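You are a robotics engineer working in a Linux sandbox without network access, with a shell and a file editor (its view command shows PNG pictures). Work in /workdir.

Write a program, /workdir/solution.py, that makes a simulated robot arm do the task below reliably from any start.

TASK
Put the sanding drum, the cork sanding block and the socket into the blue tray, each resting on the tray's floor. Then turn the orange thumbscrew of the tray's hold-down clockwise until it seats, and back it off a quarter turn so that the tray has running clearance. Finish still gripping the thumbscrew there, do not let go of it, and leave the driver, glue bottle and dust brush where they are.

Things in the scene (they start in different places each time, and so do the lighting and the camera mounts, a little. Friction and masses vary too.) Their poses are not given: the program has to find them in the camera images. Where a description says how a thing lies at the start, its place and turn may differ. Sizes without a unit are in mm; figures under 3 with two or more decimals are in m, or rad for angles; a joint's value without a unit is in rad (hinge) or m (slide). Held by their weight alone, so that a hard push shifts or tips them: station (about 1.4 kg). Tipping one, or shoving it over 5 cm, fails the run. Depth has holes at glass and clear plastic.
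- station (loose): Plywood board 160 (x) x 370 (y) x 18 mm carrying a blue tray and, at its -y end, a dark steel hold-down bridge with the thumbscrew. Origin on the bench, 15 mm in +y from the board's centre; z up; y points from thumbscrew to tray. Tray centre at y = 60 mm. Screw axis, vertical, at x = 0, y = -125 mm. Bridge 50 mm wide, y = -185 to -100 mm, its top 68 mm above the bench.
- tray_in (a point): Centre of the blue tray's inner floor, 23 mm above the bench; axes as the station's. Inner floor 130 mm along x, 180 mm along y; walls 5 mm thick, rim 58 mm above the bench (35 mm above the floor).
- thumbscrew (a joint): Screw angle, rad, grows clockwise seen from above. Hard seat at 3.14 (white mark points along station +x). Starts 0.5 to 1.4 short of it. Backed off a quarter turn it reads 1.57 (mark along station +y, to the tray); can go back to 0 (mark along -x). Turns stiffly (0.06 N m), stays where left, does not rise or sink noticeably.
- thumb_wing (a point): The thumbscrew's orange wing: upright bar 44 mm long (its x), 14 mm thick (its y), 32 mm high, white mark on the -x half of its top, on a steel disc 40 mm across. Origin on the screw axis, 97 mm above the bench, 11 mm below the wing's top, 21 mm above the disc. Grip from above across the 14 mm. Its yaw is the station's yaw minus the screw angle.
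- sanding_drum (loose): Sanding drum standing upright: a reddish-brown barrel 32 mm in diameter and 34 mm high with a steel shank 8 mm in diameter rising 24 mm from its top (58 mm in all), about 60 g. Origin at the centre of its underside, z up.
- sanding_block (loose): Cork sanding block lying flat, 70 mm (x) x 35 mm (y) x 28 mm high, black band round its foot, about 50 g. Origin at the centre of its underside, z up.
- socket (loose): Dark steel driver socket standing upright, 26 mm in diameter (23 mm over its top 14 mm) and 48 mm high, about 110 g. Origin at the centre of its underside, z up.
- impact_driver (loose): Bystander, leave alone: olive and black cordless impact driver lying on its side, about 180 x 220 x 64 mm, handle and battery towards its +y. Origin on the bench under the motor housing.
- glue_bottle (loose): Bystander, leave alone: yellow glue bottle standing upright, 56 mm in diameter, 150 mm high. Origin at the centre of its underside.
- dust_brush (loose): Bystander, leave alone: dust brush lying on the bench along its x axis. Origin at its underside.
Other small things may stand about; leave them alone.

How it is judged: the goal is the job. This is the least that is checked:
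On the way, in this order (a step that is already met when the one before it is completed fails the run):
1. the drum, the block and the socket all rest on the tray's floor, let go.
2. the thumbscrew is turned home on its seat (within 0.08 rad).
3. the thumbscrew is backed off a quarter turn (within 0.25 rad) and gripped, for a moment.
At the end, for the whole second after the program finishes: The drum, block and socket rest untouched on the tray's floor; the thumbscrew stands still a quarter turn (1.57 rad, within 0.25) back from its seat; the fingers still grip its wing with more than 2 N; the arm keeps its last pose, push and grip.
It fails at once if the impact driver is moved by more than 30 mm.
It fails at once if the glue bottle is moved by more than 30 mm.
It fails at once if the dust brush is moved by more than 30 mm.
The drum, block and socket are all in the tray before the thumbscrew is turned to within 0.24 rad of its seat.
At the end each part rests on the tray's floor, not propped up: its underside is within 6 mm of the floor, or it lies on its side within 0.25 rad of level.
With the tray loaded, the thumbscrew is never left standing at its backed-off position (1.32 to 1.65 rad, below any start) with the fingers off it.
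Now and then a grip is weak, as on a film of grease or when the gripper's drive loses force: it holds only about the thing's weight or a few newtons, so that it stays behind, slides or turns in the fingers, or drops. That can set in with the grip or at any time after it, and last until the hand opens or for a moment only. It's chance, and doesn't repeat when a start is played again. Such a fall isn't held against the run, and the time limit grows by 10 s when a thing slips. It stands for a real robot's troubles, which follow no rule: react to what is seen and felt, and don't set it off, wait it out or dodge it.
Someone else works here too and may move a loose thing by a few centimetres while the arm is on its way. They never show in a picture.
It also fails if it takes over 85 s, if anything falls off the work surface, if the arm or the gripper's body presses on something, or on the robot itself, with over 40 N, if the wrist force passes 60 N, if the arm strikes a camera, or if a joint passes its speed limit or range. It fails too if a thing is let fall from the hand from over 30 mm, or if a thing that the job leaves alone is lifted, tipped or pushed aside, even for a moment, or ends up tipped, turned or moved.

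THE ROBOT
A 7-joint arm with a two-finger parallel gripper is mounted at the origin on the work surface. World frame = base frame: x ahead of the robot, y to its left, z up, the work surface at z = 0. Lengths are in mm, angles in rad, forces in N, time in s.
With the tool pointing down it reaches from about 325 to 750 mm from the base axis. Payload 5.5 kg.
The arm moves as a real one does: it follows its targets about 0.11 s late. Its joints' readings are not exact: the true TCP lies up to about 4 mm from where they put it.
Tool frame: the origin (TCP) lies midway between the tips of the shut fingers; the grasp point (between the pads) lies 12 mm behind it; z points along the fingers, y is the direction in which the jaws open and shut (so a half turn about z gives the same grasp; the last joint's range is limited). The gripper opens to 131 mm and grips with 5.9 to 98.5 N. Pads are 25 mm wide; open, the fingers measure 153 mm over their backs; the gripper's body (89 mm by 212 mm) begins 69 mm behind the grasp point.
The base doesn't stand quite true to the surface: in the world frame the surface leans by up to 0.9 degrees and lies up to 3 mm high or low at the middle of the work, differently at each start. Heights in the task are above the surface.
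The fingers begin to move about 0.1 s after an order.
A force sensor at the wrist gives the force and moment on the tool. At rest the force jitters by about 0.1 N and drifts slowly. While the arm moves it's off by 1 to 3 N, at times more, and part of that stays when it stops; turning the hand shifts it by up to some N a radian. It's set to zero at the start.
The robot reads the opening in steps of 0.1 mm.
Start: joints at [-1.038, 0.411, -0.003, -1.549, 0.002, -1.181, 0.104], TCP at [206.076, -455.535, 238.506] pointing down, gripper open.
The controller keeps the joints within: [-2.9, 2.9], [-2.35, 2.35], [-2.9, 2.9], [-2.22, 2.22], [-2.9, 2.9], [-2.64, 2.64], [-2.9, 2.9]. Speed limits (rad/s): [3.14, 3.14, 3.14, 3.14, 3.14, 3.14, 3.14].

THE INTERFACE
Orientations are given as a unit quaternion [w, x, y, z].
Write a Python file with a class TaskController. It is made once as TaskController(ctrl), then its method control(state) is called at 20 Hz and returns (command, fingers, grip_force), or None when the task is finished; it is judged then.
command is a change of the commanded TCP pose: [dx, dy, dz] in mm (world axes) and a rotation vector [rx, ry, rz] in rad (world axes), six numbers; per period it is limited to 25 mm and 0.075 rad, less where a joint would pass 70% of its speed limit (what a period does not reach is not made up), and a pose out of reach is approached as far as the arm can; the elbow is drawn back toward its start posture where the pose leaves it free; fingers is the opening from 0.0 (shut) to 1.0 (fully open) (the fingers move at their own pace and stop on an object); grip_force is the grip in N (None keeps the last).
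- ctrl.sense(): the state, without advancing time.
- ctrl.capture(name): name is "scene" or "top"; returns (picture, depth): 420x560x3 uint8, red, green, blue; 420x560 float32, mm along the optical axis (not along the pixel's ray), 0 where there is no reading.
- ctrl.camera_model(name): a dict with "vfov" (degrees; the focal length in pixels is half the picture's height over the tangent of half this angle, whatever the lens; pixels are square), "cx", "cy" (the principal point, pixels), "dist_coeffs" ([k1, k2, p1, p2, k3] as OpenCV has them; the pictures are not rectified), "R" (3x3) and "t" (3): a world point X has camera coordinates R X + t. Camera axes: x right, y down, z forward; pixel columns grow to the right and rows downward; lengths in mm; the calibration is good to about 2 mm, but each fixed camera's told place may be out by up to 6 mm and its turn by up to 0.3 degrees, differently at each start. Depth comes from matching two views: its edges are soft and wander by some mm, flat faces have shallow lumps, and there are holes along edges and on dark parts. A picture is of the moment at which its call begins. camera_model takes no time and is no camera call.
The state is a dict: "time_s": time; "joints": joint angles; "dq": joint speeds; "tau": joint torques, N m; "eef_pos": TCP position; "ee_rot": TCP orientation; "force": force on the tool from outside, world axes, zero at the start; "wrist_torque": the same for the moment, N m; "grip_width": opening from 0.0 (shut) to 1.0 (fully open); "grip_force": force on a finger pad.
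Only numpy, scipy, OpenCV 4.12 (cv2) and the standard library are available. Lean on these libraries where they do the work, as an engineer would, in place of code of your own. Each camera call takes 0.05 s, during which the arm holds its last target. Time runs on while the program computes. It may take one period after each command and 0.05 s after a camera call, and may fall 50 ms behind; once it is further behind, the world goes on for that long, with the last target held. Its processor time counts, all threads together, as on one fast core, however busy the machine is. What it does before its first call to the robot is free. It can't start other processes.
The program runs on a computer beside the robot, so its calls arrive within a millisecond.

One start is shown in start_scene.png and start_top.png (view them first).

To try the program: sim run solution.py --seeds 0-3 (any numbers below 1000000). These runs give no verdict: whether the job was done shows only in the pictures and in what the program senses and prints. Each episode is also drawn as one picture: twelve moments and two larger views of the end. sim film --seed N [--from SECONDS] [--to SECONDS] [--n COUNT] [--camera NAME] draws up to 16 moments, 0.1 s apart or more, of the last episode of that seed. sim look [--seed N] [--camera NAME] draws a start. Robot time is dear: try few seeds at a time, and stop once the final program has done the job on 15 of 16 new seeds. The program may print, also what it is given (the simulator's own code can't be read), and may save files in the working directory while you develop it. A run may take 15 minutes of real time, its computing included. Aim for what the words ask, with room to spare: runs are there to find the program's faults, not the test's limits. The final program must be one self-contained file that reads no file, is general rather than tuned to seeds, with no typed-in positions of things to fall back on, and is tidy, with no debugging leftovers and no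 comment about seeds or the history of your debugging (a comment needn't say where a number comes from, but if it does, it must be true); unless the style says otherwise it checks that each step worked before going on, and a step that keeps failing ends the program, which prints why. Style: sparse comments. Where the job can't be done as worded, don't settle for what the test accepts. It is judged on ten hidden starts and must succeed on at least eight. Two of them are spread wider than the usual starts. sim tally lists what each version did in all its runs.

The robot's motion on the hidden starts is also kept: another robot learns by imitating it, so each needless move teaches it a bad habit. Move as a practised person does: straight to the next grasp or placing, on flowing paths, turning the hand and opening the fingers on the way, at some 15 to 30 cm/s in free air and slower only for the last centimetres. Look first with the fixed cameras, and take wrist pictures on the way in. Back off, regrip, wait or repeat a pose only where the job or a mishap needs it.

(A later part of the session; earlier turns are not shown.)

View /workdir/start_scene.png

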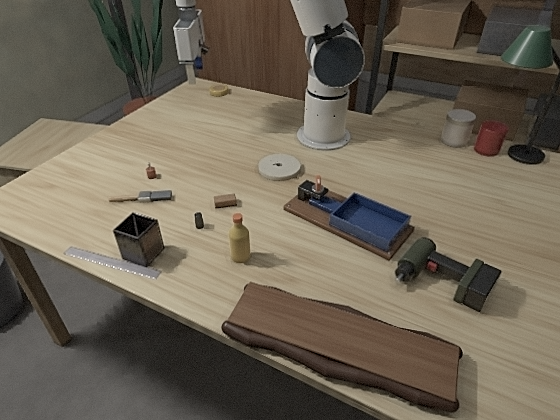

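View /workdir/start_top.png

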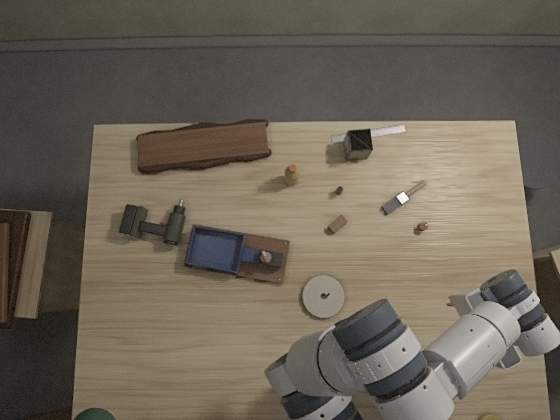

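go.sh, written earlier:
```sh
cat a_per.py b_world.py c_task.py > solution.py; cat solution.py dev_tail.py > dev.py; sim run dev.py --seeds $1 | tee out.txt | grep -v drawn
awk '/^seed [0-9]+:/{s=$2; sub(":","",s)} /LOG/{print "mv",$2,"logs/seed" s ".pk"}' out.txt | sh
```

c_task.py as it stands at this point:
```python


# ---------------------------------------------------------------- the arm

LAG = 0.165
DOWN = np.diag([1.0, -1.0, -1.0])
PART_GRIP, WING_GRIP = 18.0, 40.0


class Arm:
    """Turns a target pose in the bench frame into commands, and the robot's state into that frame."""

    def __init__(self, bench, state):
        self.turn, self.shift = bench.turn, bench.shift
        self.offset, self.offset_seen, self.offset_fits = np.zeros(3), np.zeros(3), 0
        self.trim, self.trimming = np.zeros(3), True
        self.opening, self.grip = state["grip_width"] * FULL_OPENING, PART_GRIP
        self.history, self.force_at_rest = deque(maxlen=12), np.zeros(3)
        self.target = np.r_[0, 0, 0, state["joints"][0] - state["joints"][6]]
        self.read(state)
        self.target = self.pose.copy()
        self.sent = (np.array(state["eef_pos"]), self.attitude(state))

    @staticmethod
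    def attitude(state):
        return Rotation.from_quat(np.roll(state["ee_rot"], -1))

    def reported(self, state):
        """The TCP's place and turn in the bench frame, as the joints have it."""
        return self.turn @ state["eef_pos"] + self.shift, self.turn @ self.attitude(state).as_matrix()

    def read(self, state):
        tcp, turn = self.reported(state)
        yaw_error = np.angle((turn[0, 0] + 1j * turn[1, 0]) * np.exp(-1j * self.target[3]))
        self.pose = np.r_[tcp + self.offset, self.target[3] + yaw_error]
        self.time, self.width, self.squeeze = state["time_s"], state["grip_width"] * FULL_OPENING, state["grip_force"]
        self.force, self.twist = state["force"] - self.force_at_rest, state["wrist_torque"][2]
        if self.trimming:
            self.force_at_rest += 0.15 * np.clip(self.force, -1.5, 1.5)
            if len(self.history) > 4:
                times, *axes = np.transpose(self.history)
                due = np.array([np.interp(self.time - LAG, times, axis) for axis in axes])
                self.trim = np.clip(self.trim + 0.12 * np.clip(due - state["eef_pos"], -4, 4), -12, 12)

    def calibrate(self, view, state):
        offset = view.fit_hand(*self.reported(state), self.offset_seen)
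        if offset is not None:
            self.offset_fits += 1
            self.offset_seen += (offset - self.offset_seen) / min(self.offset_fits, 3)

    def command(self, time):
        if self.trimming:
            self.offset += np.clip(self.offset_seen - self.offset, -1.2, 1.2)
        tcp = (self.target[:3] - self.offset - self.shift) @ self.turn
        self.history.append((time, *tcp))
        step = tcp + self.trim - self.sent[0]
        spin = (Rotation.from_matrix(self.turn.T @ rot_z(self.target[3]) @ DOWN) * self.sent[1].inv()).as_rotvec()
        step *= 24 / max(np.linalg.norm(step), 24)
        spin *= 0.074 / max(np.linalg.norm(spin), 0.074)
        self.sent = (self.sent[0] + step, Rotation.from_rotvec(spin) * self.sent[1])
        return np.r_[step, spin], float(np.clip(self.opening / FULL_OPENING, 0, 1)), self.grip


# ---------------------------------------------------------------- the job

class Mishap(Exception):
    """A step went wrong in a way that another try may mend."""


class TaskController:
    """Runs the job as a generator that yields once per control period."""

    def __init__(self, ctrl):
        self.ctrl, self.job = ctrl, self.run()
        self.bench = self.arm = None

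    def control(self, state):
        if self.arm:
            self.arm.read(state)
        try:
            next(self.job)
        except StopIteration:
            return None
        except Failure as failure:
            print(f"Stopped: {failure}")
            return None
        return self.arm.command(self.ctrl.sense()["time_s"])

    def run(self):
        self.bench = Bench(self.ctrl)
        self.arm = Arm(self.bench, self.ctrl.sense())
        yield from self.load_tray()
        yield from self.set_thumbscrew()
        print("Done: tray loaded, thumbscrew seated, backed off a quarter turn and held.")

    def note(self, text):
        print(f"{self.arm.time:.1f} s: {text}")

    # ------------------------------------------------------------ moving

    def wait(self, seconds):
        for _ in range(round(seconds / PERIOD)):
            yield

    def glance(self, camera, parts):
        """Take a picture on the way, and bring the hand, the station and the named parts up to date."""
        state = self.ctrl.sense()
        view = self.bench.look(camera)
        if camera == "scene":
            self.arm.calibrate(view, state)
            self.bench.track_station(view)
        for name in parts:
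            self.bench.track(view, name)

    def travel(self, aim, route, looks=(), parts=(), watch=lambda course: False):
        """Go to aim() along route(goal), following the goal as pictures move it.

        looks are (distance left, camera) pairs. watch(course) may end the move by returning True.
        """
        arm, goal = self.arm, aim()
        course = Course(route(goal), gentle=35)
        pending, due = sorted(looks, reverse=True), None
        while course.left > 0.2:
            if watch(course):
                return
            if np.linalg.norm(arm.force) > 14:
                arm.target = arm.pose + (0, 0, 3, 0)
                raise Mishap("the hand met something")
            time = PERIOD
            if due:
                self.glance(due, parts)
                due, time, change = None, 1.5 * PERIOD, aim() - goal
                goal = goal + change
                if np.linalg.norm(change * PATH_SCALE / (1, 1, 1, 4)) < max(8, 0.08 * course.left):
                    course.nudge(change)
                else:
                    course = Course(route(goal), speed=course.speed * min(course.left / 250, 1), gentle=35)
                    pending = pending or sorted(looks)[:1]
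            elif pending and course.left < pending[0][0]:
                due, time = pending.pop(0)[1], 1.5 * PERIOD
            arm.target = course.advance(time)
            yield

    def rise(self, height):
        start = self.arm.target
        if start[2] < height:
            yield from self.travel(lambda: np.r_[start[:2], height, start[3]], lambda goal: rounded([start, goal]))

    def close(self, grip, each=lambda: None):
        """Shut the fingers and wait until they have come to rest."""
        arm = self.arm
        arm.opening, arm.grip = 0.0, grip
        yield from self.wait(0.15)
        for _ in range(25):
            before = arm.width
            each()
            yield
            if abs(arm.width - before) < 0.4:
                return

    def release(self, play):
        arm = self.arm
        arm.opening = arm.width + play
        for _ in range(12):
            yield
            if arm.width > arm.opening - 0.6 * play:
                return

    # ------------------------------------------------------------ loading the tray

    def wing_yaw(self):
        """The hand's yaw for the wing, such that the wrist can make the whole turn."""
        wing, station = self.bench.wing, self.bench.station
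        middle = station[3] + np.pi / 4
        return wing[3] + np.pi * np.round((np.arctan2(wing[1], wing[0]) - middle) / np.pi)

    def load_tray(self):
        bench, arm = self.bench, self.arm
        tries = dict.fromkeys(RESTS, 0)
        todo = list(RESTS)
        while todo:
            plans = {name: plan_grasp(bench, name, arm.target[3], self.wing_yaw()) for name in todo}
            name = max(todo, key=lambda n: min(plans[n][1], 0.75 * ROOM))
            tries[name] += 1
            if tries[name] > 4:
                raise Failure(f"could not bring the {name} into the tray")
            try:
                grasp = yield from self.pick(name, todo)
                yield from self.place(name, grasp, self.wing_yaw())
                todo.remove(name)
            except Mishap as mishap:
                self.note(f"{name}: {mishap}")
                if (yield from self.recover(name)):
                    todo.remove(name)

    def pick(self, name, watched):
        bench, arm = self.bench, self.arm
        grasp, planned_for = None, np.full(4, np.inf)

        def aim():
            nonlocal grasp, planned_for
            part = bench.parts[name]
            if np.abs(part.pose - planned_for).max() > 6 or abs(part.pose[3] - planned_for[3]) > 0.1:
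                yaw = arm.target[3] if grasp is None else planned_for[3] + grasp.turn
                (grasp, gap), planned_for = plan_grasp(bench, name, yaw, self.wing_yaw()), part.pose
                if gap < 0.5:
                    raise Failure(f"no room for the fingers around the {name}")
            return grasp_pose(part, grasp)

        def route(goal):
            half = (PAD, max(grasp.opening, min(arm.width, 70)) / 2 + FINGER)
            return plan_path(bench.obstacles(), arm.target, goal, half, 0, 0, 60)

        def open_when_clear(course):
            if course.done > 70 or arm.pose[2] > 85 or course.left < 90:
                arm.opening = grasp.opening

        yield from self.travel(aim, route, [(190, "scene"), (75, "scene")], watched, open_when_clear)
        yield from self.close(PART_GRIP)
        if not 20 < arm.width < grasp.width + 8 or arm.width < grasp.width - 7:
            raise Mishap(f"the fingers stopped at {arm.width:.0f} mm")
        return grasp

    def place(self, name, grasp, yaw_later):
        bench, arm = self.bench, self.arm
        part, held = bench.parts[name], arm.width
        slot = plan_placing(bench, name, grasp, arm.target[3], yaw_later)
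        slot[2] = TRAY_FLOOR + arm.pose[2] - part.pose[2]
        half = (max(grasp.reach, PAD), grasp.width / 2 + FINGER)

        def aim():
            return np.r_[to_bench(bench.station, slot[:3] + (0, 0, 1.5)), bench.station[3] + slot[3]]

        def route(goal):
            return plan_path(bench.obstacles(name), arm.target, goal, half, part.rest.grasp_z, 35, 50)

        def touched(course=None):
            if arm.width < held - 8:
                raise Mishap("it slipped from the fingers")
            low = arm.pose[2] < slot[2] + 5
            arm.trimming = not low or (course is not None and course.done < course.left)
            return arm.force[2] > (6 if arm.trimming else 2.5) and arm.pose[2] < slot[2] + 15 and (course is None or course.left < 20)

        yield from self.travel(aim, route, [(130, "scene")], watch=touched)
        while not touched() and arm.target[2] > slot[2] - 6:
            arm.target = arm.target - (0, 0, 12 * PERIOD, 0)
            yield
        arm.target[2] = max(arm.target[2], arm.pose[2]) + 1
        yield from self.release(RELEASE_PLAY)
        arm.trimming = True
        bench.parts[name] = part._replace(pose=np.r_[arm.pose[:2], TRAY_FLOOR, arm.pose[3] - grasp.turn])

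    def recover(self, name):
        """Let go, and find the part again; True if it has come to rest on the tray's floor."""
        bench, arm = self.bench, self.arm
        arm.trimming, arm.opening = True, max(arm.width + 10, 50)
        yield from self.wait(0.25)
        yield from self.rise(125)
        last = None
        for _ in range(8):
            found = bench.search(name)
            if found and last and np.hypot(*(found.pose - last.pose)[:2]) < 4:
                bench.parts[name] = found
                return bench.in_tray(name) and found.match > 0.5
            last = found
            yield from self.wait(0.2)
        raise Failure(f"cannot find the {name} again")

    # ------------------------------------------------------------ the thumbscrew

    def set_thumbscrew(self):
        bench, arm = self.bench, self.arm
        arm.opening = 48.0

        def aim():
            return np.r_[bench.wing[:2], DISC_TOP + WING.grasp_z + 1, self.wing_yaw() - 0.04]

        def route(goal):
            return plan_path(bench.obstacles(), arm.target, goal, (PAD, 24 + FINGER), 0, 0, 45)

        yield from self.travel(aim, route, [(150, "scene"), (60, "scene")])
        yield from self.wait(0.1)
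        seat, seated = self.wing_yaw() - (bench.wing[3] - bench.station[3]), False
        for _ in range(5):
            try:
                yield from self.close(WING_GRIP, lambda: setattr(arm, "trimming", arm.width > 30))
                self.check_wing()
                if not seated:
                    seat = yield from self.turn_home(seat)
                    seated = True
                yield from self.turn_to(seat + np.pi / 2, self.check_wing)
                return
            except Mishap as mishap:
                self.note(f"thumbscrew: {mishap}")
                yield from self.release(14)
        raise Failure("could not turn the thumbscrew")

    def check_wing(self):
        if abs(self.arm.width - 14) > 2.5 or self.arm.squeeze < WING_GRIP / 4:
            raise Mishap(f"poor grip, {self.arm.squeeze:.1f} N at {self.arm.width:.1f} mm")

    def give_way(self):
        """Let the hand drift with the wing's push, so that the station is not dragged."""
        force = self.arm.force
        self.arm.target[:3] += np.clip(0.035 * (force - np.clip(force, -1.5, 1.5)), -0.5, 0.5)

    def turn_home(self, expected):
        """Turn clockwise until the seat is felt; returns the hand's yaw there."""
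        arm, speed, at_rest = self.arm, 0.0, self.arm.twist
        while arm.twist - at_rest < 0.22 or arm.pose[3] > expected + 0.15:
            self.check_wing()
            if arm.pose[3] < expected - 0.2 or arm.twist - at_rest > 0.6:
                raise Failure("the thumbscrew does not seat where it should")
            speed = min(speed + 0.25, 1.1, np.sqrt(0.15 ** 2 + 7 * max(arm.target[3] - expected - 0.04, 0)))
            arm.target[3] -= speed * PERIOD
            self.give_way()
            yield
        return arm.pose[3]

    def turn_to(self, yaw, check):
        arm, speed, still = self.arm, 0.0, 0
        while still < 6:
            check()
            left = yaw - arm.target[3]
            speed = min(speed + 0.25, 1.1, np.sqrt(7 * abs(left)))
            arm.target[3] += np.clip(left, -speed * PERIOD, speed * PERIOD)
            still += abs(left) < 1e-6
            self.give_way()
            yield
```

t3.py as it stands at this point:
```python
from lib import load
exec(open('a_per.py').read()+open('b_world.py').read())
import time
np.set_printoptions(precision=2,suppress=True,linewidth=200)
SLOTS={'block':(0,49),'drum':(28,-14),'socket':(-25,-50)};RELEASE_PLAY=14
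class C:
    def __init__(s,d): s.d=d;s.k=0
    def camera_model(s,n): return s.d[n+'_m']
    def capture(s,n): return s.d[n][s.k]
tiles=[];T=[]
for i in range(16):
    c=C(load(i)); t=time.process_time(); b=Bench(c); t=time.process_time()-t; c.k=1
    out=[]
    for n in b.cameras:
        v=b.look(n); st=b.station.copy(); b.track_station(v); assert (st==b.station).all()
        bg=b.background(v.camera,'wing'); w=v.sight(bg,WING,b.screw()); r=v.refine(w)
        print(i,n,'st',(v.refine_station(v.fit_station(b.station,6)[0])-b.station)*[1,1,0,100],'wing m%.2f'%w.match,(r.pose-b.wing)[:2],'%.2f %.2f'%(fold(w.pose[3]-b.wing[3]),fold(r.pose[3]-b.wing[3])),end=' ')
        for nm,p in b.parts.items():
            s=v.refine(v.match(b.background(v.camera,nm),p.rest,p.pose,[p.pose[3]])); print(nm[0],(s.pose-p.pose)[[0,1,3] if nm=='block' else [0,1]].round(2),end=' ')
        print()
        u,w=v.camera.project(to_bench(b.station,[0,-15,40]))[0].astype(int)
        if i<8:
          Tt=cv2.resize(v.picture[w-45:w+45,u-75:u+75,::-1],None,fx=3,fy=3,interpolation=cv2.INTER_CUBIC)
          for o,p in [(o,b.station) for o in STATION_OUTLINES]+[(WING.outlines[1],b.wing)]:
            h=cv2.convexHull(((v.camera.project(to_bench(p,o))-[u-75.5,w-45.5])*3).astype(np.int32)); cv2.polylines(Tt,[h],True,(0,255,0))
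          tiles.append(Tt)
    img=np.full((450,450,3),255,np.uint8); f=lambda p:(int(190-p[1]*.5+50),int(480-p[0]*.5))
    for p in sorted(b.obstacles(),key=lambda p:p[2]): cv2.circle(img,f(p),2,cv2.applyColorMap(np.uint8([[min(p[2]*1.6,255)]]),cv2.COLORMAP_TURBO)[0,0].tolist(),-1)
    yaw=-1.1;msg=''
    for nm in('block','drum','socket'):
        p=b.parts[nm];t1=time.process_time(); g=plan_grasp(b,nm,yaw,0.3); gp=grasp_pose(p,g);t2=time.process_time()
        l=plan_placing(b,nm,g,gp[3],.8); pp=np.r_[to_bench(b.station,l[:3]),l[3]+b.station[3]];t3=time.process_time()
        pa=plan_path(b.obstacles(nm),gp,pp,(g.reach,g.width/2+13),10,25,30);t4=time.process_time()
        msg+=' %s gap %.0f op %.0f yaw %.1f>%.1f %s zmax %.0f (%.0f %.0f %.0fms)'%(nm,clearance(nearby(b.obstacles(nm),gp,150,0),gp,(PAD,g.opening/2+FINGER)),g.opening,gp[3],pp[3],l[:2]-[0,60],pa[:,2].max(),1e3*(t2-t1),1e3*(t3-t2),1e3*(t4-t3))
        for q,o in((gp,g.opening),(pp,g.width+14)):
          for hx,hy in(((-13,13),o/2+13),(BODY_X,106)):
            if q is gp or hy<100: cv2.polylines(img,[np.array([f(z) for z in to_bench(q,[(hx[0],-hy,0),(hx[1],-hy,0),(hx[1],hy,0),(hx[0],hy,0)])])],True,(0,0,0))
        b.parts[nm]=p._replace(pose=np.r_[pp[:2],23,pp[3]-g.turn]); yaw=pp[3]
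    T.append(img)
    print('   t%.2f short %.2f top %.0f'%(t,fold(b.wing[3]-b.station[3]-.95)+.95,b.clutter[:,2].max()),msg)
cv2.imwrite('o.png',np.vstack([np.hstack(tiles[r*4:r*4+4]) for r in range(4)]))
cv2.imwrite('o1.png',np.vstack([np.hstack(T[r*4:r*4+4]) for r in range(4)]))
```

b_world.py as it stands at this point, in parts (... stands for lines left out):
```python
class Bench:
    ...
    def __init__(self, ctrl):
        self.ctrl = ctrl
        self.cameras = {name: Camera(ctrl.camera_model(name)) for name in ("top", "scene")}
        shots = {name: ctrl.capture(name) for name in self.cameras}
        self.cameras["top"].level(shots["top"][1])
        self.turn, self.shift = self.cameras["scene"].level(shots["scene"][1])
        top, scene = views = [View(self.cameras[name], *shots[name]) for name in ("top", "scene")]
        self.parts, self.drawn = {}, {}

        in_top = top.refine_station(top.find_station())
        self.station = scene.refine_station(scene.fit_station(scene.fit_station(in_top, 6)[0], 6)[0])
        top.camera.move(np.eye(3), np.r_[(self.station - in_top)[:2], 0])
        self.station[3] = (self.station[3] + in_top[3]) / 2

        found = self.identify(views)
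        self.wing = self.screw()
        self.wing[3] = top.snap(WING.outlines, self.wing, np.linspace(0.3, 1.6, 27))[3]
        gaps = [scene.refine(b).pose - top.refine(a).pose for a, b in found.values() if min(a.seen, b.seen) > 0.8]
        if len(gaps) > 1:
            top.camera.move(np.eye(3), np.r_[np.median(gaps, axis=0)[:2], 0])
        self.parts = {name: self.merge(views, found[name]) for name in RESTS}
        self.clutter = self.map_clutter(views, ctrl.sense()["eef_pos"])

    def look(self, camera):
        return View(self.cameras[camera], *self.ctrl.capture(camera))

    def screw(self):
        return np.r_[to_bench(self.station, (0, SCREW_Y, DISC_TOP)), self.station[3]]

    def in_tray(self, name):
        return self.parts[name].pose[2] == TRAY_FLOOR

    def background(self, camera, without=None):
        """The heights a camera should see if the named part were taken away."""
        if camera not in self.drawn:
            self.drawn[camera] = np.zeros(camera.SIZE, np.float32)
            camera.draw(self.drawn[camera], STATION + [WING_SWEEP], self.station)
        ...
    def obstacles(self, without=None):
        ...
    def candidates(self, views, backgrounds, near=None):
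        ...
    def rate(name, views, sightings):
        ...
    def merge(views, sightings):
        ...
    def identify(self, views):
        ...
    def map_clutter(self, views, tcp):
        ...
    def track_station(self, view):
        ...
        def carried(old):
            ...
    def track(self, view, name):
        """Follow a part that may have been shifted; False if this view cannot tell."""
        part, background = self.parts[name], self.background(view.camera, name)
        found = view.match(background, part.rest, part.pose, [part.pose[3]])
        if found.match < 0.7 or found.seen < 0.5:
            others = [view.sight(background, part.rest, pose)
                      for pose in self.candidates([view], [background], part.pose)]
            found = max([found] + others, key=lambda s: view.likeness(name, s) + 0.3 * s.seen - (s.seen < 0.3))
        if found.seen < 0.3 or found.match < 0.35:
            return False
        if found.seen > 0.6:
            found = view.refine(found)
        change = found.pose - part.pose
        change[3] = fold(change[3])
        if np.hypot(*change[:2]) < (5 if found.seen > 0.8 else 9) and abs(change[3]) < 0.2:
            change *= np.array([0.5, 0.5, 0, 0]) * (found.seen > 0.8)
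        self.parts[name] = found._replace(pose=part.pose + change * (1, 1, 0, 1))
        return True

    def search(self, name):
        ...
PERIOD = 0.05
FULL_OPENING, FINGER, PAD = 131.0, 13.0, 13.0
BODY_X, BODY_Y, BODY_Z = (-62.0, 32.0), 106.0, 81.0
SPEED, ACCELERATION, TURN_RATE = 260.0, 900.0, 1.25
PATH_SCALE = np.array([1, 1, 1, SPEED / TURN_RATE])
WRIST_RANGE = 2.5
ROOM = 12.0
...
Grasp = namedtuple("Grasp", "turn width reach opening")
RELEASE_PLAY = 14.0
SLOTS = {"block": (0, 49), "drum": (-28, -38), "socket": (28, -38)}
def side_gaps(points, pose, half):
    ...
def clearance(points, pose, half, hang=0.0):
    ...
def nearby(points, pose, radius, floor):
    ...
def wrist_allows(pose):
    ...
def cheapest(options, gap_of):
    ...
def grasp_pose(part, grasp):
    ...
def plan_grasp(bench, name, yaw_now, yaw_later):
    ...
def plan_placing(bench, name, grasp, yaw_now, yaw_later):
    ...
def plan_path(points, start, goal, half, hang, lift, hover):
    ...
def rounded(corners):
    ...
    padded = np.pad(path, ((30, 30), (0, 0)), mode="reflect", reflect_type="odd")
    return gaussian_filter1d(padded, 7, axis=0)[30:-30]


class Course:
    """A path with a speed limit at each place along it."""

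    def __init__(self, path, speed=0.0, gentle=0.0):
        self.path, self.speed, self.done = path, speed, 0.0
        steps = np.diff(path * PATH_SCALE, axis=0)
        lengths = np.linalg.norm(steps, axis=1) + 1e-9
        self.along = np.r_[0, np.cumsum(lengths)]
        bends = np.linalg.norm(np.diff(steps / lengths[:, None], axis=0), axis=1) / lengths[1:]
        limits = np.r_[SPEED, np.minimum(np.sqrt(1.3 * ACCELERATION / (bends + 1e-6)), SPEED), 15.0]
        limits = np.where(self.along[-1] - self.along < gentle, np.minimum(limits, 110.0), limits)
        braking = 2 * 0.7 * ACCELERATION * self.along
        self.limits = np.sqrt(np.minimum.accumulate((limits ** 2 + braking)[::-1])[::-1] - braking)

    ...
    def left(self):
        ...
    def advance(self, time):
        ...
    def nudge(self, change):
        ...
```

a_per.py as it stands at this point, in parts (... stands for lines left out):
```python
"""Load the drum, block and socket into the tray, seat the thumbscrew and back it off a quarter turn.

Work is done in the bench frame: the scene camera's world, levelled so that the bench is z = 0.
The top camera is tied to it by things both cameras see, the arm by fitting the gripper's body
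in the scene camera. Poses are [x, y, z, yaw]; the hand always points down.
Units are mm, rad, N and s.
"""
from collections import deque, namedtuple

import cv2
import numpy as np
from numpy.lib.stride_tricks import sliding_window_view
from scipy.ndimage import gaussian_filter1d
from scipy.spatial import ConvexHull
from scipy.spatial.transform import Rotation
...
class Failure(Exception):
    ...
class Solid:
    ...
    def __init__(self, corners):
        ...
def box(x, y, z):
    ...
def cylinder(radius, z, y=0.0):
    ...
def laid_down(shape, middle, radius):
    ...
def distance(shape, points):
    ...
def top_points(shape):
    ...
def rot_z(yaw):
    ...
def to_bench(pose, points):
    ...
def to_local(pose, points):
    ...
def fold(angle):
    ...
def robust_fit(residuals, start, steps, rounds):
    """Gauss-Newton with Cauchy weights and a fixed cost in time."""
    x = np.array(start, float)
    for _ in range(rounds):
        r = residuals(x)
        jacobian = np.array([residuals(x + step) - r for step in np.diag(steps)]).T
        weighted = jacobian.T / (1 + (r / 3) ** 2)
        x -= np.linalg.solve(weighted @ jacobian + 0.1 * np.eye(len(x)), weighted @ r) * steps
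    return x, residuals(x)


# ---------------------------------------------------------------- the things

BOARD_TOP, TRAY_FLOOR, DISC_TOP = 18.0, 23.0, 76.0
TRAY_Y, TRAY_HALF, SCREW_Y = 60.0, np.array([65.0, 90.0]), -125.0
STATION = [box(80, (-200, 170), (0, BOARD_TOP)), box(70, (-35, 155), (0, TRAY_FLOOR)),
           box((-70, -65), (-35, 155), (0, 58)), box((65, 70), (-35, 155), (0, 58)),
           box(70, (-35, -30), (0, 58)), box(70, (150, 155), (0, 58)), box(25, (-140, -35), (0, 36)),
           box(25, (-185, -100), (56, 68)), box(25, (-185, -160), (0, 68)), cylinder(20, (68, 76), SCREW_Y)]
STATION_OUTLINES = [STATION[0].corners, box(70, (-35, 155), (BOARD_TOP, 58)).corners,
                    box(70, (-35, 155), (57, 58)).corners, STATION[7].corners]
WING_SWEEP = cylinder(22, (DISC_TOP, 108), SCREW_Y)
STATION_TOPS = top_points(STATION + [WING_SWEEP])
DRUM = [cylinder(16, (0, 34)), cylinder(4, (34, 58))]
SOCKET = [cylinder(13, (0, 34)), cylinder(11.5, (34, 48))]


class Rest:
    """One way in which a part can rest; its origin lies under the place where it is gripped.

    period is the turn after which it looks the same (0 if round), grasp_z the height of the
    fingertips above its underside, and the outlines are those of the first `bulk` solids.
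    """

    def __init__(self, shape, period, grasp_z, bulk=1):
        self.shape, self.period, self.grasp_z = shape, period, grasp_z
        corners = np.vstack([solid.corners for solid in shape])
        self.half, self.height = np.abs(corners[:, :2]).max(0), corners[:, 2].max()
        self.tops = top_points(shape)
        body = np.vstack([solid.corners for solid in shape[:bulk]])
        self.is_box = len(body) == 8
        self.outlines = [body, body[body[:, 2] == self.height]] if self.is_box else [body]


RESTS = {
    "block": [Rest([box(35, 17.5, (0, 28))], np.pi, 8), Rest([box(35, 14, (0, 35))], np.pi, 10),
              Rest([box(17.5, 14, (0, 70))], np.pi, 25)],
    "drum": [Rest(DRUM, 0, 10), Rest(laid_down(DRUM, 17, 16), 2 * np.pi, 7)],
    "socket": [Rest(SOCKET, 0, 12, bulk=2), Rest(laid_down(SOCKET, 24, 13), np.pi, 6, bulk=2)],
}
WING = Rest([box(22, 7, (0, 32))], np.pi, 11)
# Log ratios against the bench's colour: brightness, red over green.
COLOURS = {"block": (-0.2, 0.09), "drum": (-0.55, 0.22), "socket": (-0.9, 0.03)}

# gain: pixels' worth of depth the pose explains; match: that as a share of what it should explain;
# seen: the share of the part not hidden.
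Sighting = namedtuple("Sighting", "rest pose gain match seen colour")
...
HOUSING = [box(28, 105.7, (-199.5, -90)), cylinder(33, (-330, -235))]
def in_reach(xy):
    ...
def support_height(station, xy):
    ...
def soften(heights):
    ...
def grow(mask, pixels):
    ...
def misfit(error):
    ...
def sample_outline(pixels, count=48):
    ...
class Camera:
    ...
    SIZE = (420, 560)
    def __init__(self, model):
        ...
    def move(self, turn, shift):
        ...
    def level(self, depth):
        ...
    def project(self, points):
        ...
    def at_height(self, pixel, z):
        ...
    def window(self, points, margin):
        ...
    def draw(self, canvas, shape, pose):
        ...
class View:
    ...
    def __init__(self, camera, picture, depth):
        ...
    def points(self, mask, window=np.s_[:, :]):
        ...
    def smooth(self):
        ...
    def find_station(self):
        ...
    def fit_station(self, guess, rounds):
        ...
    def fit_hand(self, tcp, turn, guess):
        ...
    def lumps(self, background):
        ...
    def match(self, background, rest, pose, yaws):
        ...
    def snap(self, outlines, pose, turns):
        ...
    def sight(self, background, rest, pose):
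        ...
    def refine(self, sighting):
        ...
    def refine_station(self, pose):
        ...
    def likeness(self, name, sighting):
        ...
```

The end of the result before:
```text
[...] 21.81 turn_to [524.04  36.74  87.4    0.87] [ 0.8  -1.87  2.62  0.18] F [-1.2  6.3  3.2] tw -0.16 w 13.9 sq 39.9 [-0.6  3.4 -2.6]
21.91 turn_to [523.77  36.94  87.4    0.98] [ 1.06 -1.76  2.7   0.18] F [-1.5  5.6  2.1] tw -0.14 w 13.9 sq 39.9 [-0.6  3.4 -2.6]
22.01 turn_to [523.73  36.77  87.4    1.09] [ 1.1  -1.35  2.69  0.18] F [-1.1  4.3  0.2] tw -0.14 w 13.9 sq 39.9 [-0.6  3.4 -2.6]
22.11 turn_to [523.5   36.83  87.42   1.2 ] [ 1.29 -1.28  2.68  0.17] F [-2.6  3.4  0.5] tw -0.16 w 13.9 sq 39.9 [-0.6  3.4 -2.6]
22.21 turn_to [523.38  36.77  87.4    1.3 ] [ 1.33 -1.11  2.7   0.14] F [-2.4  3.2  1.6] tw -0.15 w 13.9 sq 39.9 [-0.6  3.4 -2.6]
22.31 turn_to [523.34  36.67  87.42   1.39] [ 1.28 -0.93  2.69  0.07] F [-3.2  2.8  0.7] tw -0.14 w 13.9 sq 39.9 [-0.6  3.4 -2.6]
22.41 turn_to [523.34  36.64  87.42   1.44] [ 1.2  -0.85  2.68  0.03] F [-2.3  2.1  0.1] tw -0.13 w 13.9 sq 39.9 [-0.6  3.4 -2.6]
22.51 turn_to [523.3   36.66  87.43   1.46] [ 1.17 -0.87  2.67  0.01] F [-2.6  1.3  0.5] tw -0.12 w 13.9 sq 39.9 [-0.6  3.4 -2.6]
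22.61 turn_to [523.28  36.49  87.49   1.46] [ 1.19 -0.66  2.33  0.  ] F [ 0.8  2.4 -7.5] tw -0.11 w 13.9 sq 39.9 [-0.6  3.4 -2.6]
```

```bash
cd /workdir; python3 - <<'E'
s=open('c_task.py').read()
s=s.replace("PART_GRIP, WING_GRIP = 18.0, 40.0","PART_GRIP, WING_GRIP = 18.0, 30.0")
a=s.index("class Mishap")
s=s[:a]+'''class Mishap(Exception):
    """A step went wrong in a way that another try may mend."""


class TaskController:
    """Runs the job as a generator that yields once per control period."""

    def __init__(self, ctrl):
        self.ctrl, self.job = ctrl, self.run()
        self.bench = self.arm = self.home = None
        self.loaded = set()

    def control(self, state):
        if self.arm:
            self.arm.read(state)
        try:
            next(self.job)
        except StopIteration:
            return None
        except (Failure, Mishap) as reason:
            print(f"Stopped: {reason}")
            return None
        return self.arm.command(self.ctrl.sense()["time_s"])

    def run(self):
        self.bench = Bench(self.ctrl)
        self.arm = Arm(self.bench, self.ctrl.sense())
        self.home, setbacks = self.arm.pose, Counter()
        while True:
            name = self.next_part()
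            try:
                if name is None:
                    yield from self.reach_wing()
                    break
                yield from self.place(name, (yield from self.pick(name)))
            except Mishap as mishap:
                subject = name or "thumbscrew"
                self.note(f"{subject}: {mishap}")
                setbacks[subject] += 1
                if setbacks[subject] > 3:
                    raise Failure(f"the {subject} keeps going wrong: {mishap}")
                yield from self.recover(name)
        yield from self.set_thumbscrew()
        print("Done: tray loaded, thumbscrew seated, backed off a quarter turn and held.")

    def note(self, text):
        print(f"{self.arm.time:.1f} s: {text}")

    # ------------------------------------------------------------ moving

    def wait(self, seconds):
        for _ in range(round(seconds / PERIOD)):
            yield

    def glance(self, camera, parts):
        """Take a picture on the way, and bring the hand, the station and the named parts up to date."""
        state = self.ctrl.sense()
        view = self.bench.look(camera)
        if camera == "scene":
            self.arm.calibrate(view, state)
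            self.bench.track_station(view)
        for name in parts:
            self.bench.track(view, name)

    def travel(self, aim, route, looks=(), parts=(), watch=lambda course: False):
        """Go to aim() along route(goal), following the goal as pictures move it.

        looks are (distance left, camera) pairs. watch(course) may end the move by returning True.
        """
        arm, goal = self.arm, aim()
        course, pending, due = Course(route(goal)), list(looks), None
        allowed = np.linalg.norm(arm.force)
        while course.left > 0.2 and not watch(course):
            if np.linalg.norm(arm.force) > 12 + allowed * (course.done < 40):
                arm.target = arm.pose + (0, 0, 3, 0)
                raise Mishap("the hand met something")
            # A picture stalls the arm for a period; the steps before and after it make up for that.
            time = PERIOD
            if due:
                self.glance(due, parts)
                due, time, change = None, 1.5 * PERIOD, aim() - goal
                goal = goal + change
                if np.linalg.norm(change * (1, 1, 1, 50)) < max(8, 0.08 * course.left):
                    course.nudge(change)
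                else:
                    course = Course(route(goal), course.speed * min(course.left / 250, 1))
                    pending = pending or list(looks[-1:])
            elif pending and course.left < pending[0][0]:
                due, time = pending.pop(0)[1], 1.5 * PERIOD
            arm.target = course.advance(time)
            yield

    def move_to(self, goal, points, hang=0):
        start = self.arm.target
        yield from self.travel(lambda: goal, lambda _: plan_path(points, start, goal, (40, 40), hang, 0, 0))

    def close(self, grip):
        """Shut the fingers and wait until they have come to rest."""
        arm = self.arm
        arm.opening, arm.grip = 0.0, grip
        yield from self.wait(0.15)
        for _ in range(25):
            before = arm.width
            if arm.free and arm.width < 30:
                arm.free = False
            yield
            if abs(arm.width - before) < 0.4:
                return

    def release(self, play):
        arm = self.arm
        arm.opening = arm.width + play
        for _ in range(12):
            yield
            arm.give_way()
            if arm.width > arm.opening - 0.6 * play:
                return

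    def lower(self, lowest, speed):
        """Creep down until the load is felt to touch."""
        arm = self.arm
        arm.free = False
        while arm.force[2] < 2.5 and arm.target[2] > lowest:
            arm.target[2] -= speed * PERIOD
            yield
        arm.target[2] = max(arm.target[2], arm.pose[2]) + 1

    # ------------------------------------------------------------ loading the tray

    def next_part(self):
        """The first part not yet loaded that has room around it, or None."""
        def room(name):
            return min(plan_grasp(self.bench, name, self.arm.target[3], self.wing_yaw())[1], 0.75 * ROOM)

        return max((name for name in RESTS if name not in self.loaded), key=room, default=None)

    def pick(self, name):
        bench, arm = self.bench, self.arm
        grasp, planned_for = None, np.full(4, np.inf)

        def aim():
            nonlocal grasp, planned_for
            part = bench.parts[name]
            if name in bench.missing:
                raise Mishap("it is not where it was")
            if np.abs((part.pose - planned_for) * (1, 1, 1, 60)).max() > 6:
                yaw = arm.target[3] if grasp is None else planned_for[3] + grasp.turn
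                (grasp, gap), planned_for = plan_grasp(bench, name, yaw, self.wing_yaw()), part.pose
                if gap < 0.5:
                    raise Failure(f"no room for the fingers around the {name}")
            return grasp_pose(part, grasp)

        def route(goal):
            return plan_path(bench.obstacles(), arm.target, goal, (PAD, grasp.opening / 2 + FINGER), 0, 0, 60)

        def open_when_clear(course):
            if arm.pose[2] > 70:
                arm.opening = grasp.opening

        looks = [(190, "scene"), (75, "scene")]
        if bench.is_hidden(name):
            looks = [(260, "scene"), (160, "top"), (75, "scene")]
        yield from self.travel(aim, route, looks, RESTS, open_when_clear)
        for _ in range(2):
            yield from self.close(PART_GRIP)
            arm.free = True
            if not grasp.width - 7 < arm.width < grasp.width + 9:
                break
            if arm.squeeze > PART_GRIP / 2:
                return grasp
            self.note(f"{name}: weak grip of {arm.squeeze:.1f} N, gripping again")
            yield from self.release(RELEASE_PLAY)
        raise Mishap(f"the fingers stopped at {arm.width:.0f} mm with {arm.squeeze:.0f} N")

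    def place(self, name, grasp):
        bench, arm = self.bench, self.arm
        part, held, source = bench.parts[name], arm.width, arm.pose
        slot = plan_placing(bench, name, grasp, arm.target[3], self.wing_yaw())
        slot[2] = TRAY_FLOOR + source[2] - part.pose[2]
        half = (max(grasp.reach, PAD), grasp.width / 2 + FINGER)

        def aim():
            return np.r_[to_bench(bench.station, slot[:3] + (0, 0, 1.5)), bench.station[3] + slot[3]]

        def route(goal):
            return plan_path(bench.obstacles(name), arm.target, goal, half, part.rest.grasp_z + 4, 35, 50)

        def landed(course):
            if arm.width < held - 8:
                raise Mishap("it slipped in the fingers")
            return course.left < 30 and arm.pose[2] < slot[2] + 27 and arm.force[2] > 5

        try:
            yield from self.travel(aim, route, [(130, "scene")], watch=landed)
        except Mishap:
            yield from self.put_back(name, source)
            raise
        yield from self.lower(slot[2] - 3, 12)
        as_expected = arm.pose[2] < slot[2] + 5 and arm.width > held - 2
        yield from self.release(RELEASE_PLAY)
        arm.free = True
        if not as_expected:
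            raise Mishap("it had shifted in the fingers when it was set down")
        bench.parts[name] = part._replace(pose=np.r_[arm.pose[:2], TRAY_FLOOR, arm.pose[3] - grasp.turn])
        self.loaded.add(name)

    def put_back(self, name, source):
        """If the part still hangs in the fingers, lower it where it came from rather than drop it."""
        arm = self.arm
        yield from self.wait(0.3)
        if arm.width > 4:
            yield from self.move_to(source + (0, 0, 50, 0), self.bench.obstacles(name), hang=55)
            yield from self.wait(0.2)
            yield from self.lower(source[2], 35)

    def recover(self, name):
        """Let go, rise clear, and find the named part and any other that has gone missing."""
        bench, arm = self.bench, self.arm
        yield from self.release(RELEASE_PLAY)
        arm.free = True
        if arm.target[2] < 110:
            above = np.r_[arm.target[:2], 115, arm.target[3]]
            yield from self.travel(lambda: above, lambda goal: rounded([arm.target, goal]))
        for lost in sorted(bench.missing | {name} - {None}):
            found = yield from self.find(lost)
            if found is None:
                yield from self.move_to(self.home, bench.obstacles())
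                found = yield from self.find(lost)
            if found is None:
                raise Failure(f"cannot find the {lost} again")
            bench.parts[lost] = found
            bench.missing.discard(lost)
            self.loaded.discard(lost)
            if found.pose[2] == TRAY_FLOOR and found.match > 0.5:
                self.loaded.add(lost)

    def find(self, name):
        """A sighting of a part once it lies still, or None."""
        last, blanks = None, 0
        for _ in range(12):
            found = self.bench.search(name)
            if found and last and np.hypot(*(found.pose - last.pose)[:2]) < 4:
                return found
            last, blanks = found, blanks + (found is None)
            if blanks > 2:
                break
            yield from self.wait(0.15)
        return None

    # ------------------------------------------------------------ the thumbscrew

    def wing_yaw(self):
        """The hand's yaw on the wing as it starts, such that the wrist can make the whole turn."""
        wing, middle = self.bench.wing, self.bench.station[3] + np.pi / 4
        return wing[3] + np.pi * np.round((np.arctan2(wing[1], wing[0]) - middle) / np.pi)

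    def reach_wing(self):
        bench, arm = self.bench, self.arm

        def aim():
            if bench.missing:
                raise Mishap(f"the {min(bench.missing)} is not where it was put")
            # Turned a little clockwise, so that closing can only move the screw towards its seat.
            return np.r_[bench.wing[:2], DISC_TOP + WING.grasp_z, self.wing_yaw() - 0.05]

        def route(goal):
            return plan_path(bench.obstacles(), arm.target, goal, (PAD, WING_OPENING / 2 + FINGER), 0, 0, 45)

        def open_when_clear(course):
            if arm.pose[2] > 70:
                arm.opening = WING_OPENING

        yield from self.travel(aim, route, [(130, "scene"), (55, "scene")], RESTS, open_when_clear)

    def set_thumbscrew(self):
        bench, arm = self.bench, self.arm
        seat, seated = self.wing_yaw() - (bench.wing[3] - bench.station[3]), False
        for _ in range(4):
            try:
                yield from self.close(WING_GRIP)
                self.check_wing()
                if not seated:
                    seat, seated = (yield from self.turn_home(seat)), True
                yield from self.turn_to(seat + np.pi / 2, self.check_wing, settle=0.3)
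                return
            except Mishap as mishap:
                self.note(f"thumbscrew: {mishap}")
                yield from self.loosen_hold(seat, seated)
        raise Failure("cannot keep a grip on the thumbscrew")

    def check_wing(self):
        arm = self.arm
        if abs(arm.width - WING_WIDTH) > 2.5 or arm.squeeze < WING_GRIP / 4:
            raise Mishap(f"poor grip, {arm.squeeze:.1f} N at {arm.width:.1f} mm")

    def wing_lag(self):
        """How far the wing trails the hand, from how far it has prised the pads apart."""
        width = max(self.arm.width, WING_WIDTH)
        return np.arccos(WING_WIDTH / np.hypot(width, 25)) - np.arctan2(25, width)

    def loosen_hold(self, seat, seated):
        """Open for a fresh grip in line with the wing, but not while it stands backed off."""
        arm = self.arm
        arm.target[3] = arm.pose[3]
        yield from self.wait(0.2)
        wing = arm.pose[3] + (-1 if seated else 1) * self.wing_lag()
        if seated and wing > seat + 1.3:
            yield from self.turn_to(seat + 1.05, settle=0.15)
            wing = arm.pose[3] + self.wing_lag()
        yield from self.turn_to(wing - 0.03 * (wing > seat + 0.1))
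        yield from self.release(10)

    def turn_home(self, expected):
        """Turn clockwise until the seat is felt; returns the hand's yaw there."""
        arm, speed = self.arm, 0.0
        twists = deque([arm.twist], maxlen=8)
        while arm.pose[3] > expected + 0.1 or arm.twist - np.median(twists) < 0.15:
            self.check_wing()
            if arm.pose[3] < expected - 0.2 or arm.twist > 0.9:
                raise Failure("the thumbscrew does not seat where it should")
            twists.append(arm.twist)
            speed = min(speed + 0.25, 1.1, np.sqrt(0.15 ** 2 + 7 * max(arm.target[3] - expected - 0.03, 0)))
            arm.target[3] -= speed * PERIOD
            arm.give_way()
            yield
        return arm.pose[3]

    def turn_to(self, yaw, check=lambda: None, settle=0.0):
        arm, speed = self.arm, 0.0
        while arm.target[3] != yaw or settle > 0:
            check()
            left = yaw - arm.target[3]
            speed = min(speed + 0.25, 1.1, np.sqrt(7 * abs(left)))
            arm.target[3] = yaw if abs(left) <= speed * PERIOD else arm.target[3] + np.sign(left) * speed * PERIOD
            settle -= PERIOD * (left == 0)
            arm.give_way()
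            yield
'''
s=s.replace("trimming","free").replace("PART_GRIP, WING_GRIP = 18.0, 30.0","PART_GRIP, WING_GRIP = 18.0, 30.0\nWING_WIDTH, WING_OPENING = 14.0, 48.0")
s=s.replace('''    def command(self, time):''','''    def give_way(self):
        """Let the target drift with the force on the hand, so that the station is not pushed about."""
        self.target[:3] += np.clip(0.035 * (self.force - np.clip(self.force, -1.5, 1.5)), -0.5, 0.5)

    def command(self, time):''')
s=s.replace('''into that frame."""
''','''into that frame.

    While the hand is free of contact, the force sensor's bias and the arm's sag are trimmed out.
    """
''')
open('c_task.py','w').write(s)

s=open('b_world.py').read()
s=s.replace("self.parts, self.drawn = {}, {}","self.parts, self.missing, self.drawn = {}, set(), {}")
s=s.replace('''    def in_tray(self, name):
        return self.parts[name].pose[2] == TRAY_FLOOR
''','''    def is_hidden(self, name):
        """Whether something stands between a part and the scene camera."""
        camera, part = self.cameras["scene"], self.parts[name]
        canvas = np.zeros(camera.SIZE, np.float32)
        camera.draw(canvas, part.rest.shape, part.pose)
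        return np.mean((canvas < self.background(camera, name))[canvas > 0]) > 0.25
''')
s=s.replace('''"""Follow a part that may have been shifted; False if this view cannot tell."""''','''"""Follow a part that may have been shifted; note it as missing if its place is plainly empty."""''')
s=s.replace('''        if found.seen < 0.3 or found.match < 0.35:
            return False
''','''        if found.seen < 0.3 or found.match < 0.35:
            if found.seen > 0.7 and found.match < 0.2:
                self.missing.add(name)
            return
        self.missing.discard(name)
''').replace('''part.pose + change * (1, 1, 0, 1))
        return True
''','''part.pose + change * (1, 1, 0, 1))
''')
s=s.replace("def __init__(self, path, speed=0.0, gentle=0.0)","def __init__(self, path, speed=0.0)").replace("self.along < gentle,","self.along < 35,")
open('b_world.py','w').write(s)
s=open('a_per.py').read()
s=s.replace("import deque,","import Counter, deque,").replace("(0, 28))], np.pi, 8)","(0, 28))], np.pi, 10)").replace("Rest(DRUM, 0, 10)","Rest(DRUM, 0, 11)").replace("Rest(SOCKET, 0, 12","Rest(SOCKET, 0, 13").replace("(0, 32))], np.pi, 11)","(0, 32))], np.pi, 12)").replace("2 * np.pi, 7)","2 * np.pi, 8)").replace("np.pi, 6, bulk","np.pi, 7, bulk")
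open('a_per.py','w').write(s)
E
cat > sumy.py <<'E'
import pickle,sys,numpy as np
np.set_printoptions(precision=1,suppress=True,linewidth=220)
for s in sys.argv[1:]:
    d=pickle.load(open(f'logs/seed{s}.pk','rb')); L=d['log']
    print('seed',s,'maxcpu',max(g[-1] for g in d['gl']))
    print('  match',{n:' '.join('%.2f/%.1f'%g[5][n][1:] + ('!' if np.abs(g[5][n][0]).max()>4 else '') for g in d['gl'] if n in g[5]) for n in('block','drum','socket')})
    ph={}
    for l in L: ph.setdefault(l['ph'].split('/')[0],[]).append(l['f'])
    print('  F',{k:(np.abs(np.array(v)[:,:2]).max().round(1).item(),np.array(v)[:,2].min().round(1).item(),np.array(v)[:,2].max().round(1).item()) for k,v in ph.items()})
    h=[(i,l) for i,l in enumerate(L) if l['ph']=='turn_home']
    if h: print('  seat-station %.3f'%(L[h[-1][0]+1]['pose'][3]-L[-1]['station'][3]),'start %.2f'%(h[0][1]['pose'][3]-L[-1]['station'][3]),'end %.3f'%(L[-1]['pose'][3]-L[-1]['station'][3]),'drift',(L[-1]['pose']-h[0][1]['target'])[:3],'stationmoved',(L[-1]['station']-L[0]['station']), 'minsq',min([l['sq'] for l in L if l['op']==0 and 'close' not in l['ph']]))
E
sh go.sh 8-13; python3 sumy.py 8 9 10 11 12 13
```

```text
seed 8: ran (25.88 s, 0.28 s of it while the program computed)
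  peaks (forces smoothed over 0.04 s; joint_speed as a share of its limit): {'wrist_N': 21.48, 'joint_speed': 0.44}; upsets: ['sanding_drum was moved 16 mm at 4.0 s']
  printed:
    Done: tray loaded, thumbscrew seated, backed off a quarter turn and held.
    LOG logs/1799215178_22880.pk
seed 9: ran (25.76 s, 0.31 s of it while the program computed)
  peaks (forces smoothed over 0.04 s; joint_speed as a share of its limit): {'wrist_N': 22.89, 'joint_speed': 0.44}; upsets: ['sanding_drum was moved 22 mm at 1.6 s']
  printed:
    Done: tray loaded, thumbscrew seated, backed off a quarter turn and held.
    LOG logs/1799215175_22881.pk
seed 10: ran (26.33 s, 0.33 s of it while the program computed)
  peaks (forces smoothed over 0.04 s; joint_speed as a share of its limit): {'wrist_N': 23.84, 'joint_speed': 0.45}
  printed:
    Done: tray loaded, thumbscrew seated, backed off a quarter turn and held.
    LOG logs/1799215172_22884.pk
seed 11: ran (29.46 s, 0.31 s of it while the program computed)
  peaks (forces smoothed over 0.04 s; joint_speed as a share of its limit): {'wrist_N': 21.7, 'joint_speed': 0.42}
  printed:
    Done: tray loaded, thumbscrew seated, backed off a quarter turn and held.
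    LOG logs/1799215177_22883.pk
seed 12: ran (26.24 s, 0.29 s of it while the program computed)
  peaks (forces smoothed over 0.04 s; joint_speed as a share of its limit): {'wrist_N': 22.12, 'joint_speed': 0.43}
  printed:
    Done: tray loaded, thumbscrew seated, backed off a quarter turn and held.
    LOG logs/1799215193_26876.pk
seed 13: ran (29.19 s, 0.29 s of it while the program computed)
  peaks (forces smoothed over 0.04 s; joint_speed as a share of its limit): {'wrist_N': 22.0, 'joint_speed': 0.43}; upsets: ['sanding_drum was moved 32 mm at 1.8 s']
  printed:
    Done: tray loaded, thumbscrew seated, backed off a quarter turn and held.
    LOG logs/1799215199_27457.pk
6 run
seed 8 maxcpu 0.034
  match {'block': '0.91/1.0 0.96/1.0 0.90/1.0! 0.92/1.0 0.94/1.0 0.93/1.0 0.95/1.0 0.91/1.0 0.88/1.0', 'drum': '0.90/0.5 0.85/0.5 0.85/0.5 0.76/0.8! 0.76/0.8 0.87/1.0 0.89/1.0 0.38/0.6 0.46/0.6', 'socket': '0.91/1.0 0.84/1.0 0.92/1.0 0.83/1.0 0.80/0.6 0.88/1.0 0.86/1.0 0.66/1.0 0.86/1.0'}
  F {'travel': (3.9, -2.9, 2.3), 'close': (1.4, -8.4, 0.9), 'lower': (0.6, -0.7, -0.5), 'release': (5.1, 0.4, 23.8), 'turn_home': (3.6, -7.0, 1.2), 'turn_to': (8.8, -1.6, 21.8), 'run': (1.5, -5.3, -5.3)}
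  seat-station -0.000 start 1.05 end 1.568 drift [-2.5  0.  -1.3] stationmoved [0. 0. 0. 0.] minsq 8.553371452144347
seed 9 maxcpu 0.031
  match {'block': '0.80/0.8 0.73/0.8 0.89/0.9 0.90/0.9 0.90/0.9 0.86/0.9 0.83/0.9 0.84/0.9', 'drum': '0.88/1.0! 0.88/0.4 0.84/0.9 0.88/1.0 0.83/1.0! 0.90/1.0 0.78/0.8 0.70/0.8', 'socket': '0.73/1.0 0.80/1.0 0.76/1.0 0.80/1.0 0.89/1.0 0.84/1.0 0.68/0.9 0.56/0.8'}
  F {'travel': (4.2, -3.2, 2.5), 'close': (1.2, -1.3, 1.2), 'lower': (1.0, -1.1, 0.5), 'release': (3.3, 0.2, 16.9), 'turn_home': (3.7, -4.8, -0.0), 'turn_to': (5.8, -8.0, 23.7), 'run': (1.5, -9.3, -9.3)}
  seat-station -0.013 start 1.30 end 1.557 drift [-2.5  0.8 -0.9] stationmoved [0. 0. 0. 0.] minsq 17.98381805419922
seed 10 maxcpu 0.034
  match {'block': '0.89/1.0 0.90/1.0 0.89/0.9! 0.92/0.8 0.92/0.9 0.90/0.8 0.93/0.9 0.82/0.9', 'drum': '0.90/1.0 0.89/1.0 0.94/1.0 0.86/1.0 0.93/1.0 0.93/1.0 0.69/0.9 0.70/0.9', 'socket': '0.73/1.0 0.85/1.0 0.82/1.0 0.82/1.0 0.82/1.0 0.75/1.0 0.85/0.8 0.86/0.8'}
  F {'travel': (4.2, -4.8, 7.2), 'close': (1.6, -5.2, 1.0), 'lower': (1.2, -1.6, 0.8), 'release': (4.8, -0.0, 27.9), 'turn_home': (4.8, -6.4, 2.9), 'turn_to': (5.2, -2.8, 8.0), 'run': (1.4, -7.2, -7.2)}
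  seat-station -0.019 start 1.25 end 1.550 drift [-3.2 -1.  -3.2] stationmoved [0. 0. 0. 0.] minsq 17.88725048303604
seed 11 maxcpu 0.032
  match {'block': '0.88/1.0 0.92/1.0 0.77/0.9 0.84/0.9 0.74/0.9 0.79/0.9 0.81/0.9 0.72/0.9', 'drum': '0.85/1.0 0.85/1.0 0.79/1.0 0.87/1.0 0.79/1.0! 0.79/1.0 0.83/1.0 0.90/1.0', 'socket': '0.69/1.0 0.82/1.0 0.73/1.0 0.82/1.0 0.81/1.0 0.76/1.0 0.78/0.9 0.80/0.9'}
  F {'travel': (4.0, -2.8, 3.2), 'close': (3.1, -1.1, 5.5), 'lower': (0.6, -1.2, -0.2), 'release': (3.7, 0.0, 20.1), 'turn_home': (5.9, -6.6, 5.9), 'turn_to': (7.7, -5.9, 23.4), 'run': (0.5, -9.6, -9.6)}
  seat-station -0.036 start 0.90 end 1.533 drift [-5.2 -1.  -2.6] stationmoved [0. 0. 0. 0.] minsq 17.96975076198578
seed 12 maxcpu 0.031
  match {'block': '0.89/1.0 0.89/1.0 0.94/1.0 0.85/1.0 0.93/1.0 0.91/1.0 0.89/1.0 0.87/1.0', 'drum': '0.85/1.0 0.92/1.0 0.86/1.0 0.86/1.0 0.89/1.0 0.90/1.0 0.73/0.9 0.89/0.9', 'socket': '0.82/1.0 0.88/1.0 0.86/1.0 0.82/1.0 0.89/1.0 0.82/1.0 0.89/0.9! 0.88/0.9'}
  F {'travel': (4.7, -4.3, 8.7), 'close': (2.3, -7.9, 3.2), 'lower': (1.0, -1.6, 0.4), 'release': (6.8, 0.5, 23.6), 'turn_home': (3.3, -9.9, 1.6), 'turn_to': (8.0, -5.6, 23.2), 'run': (1.0, -9.3, -9.3)}
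  seat-station -0.013 start 1.15 end 1.557 drift [-3.1  0.2 -2.2] stationmoved [0. 0. 0. 0.] minsq 17.903385758399963
seed 13 maxcpu 0.033
  match {'block': '0.89/1.0 0.91/1.0 0.92/1.0 0.91/1.0 0.93/1.0 0.87/1.0 0.93/1.0 0.86/1.0', 'drum': '0.90/1.0! 0.88/1.0 0.90/1.0 0.94/0.9 0.90/1.0 0.94/1.0 0.83/0.9 0.84/0.9', 'socket': '0.85/0.8 0.85/0.8 0.91/1.0 0.90/1.0 0.82/1.0 0.84/0.9 0.85/0.8 0.80/0.8'}
  F {'travel': (3.5, -3.7, 12.3), 'close': (1.0, -7.0, 1.3), 'lower': (1.0, -1.1, 0.7), 'release': (2.9, 0.9, 17.0), 'turn_home': (3.5, -9.1, 2.1), 'turn_to': (8.1, -3.3, 23.1), 'run': (1.2, -8.0, -8.0)}
  seat-station -0.019 start 1.15 end 1.550 drift [-2.9 -0.2 -1.9] stationmoved [0. 0. 0. 0.] minsq 17.986980378627777
```

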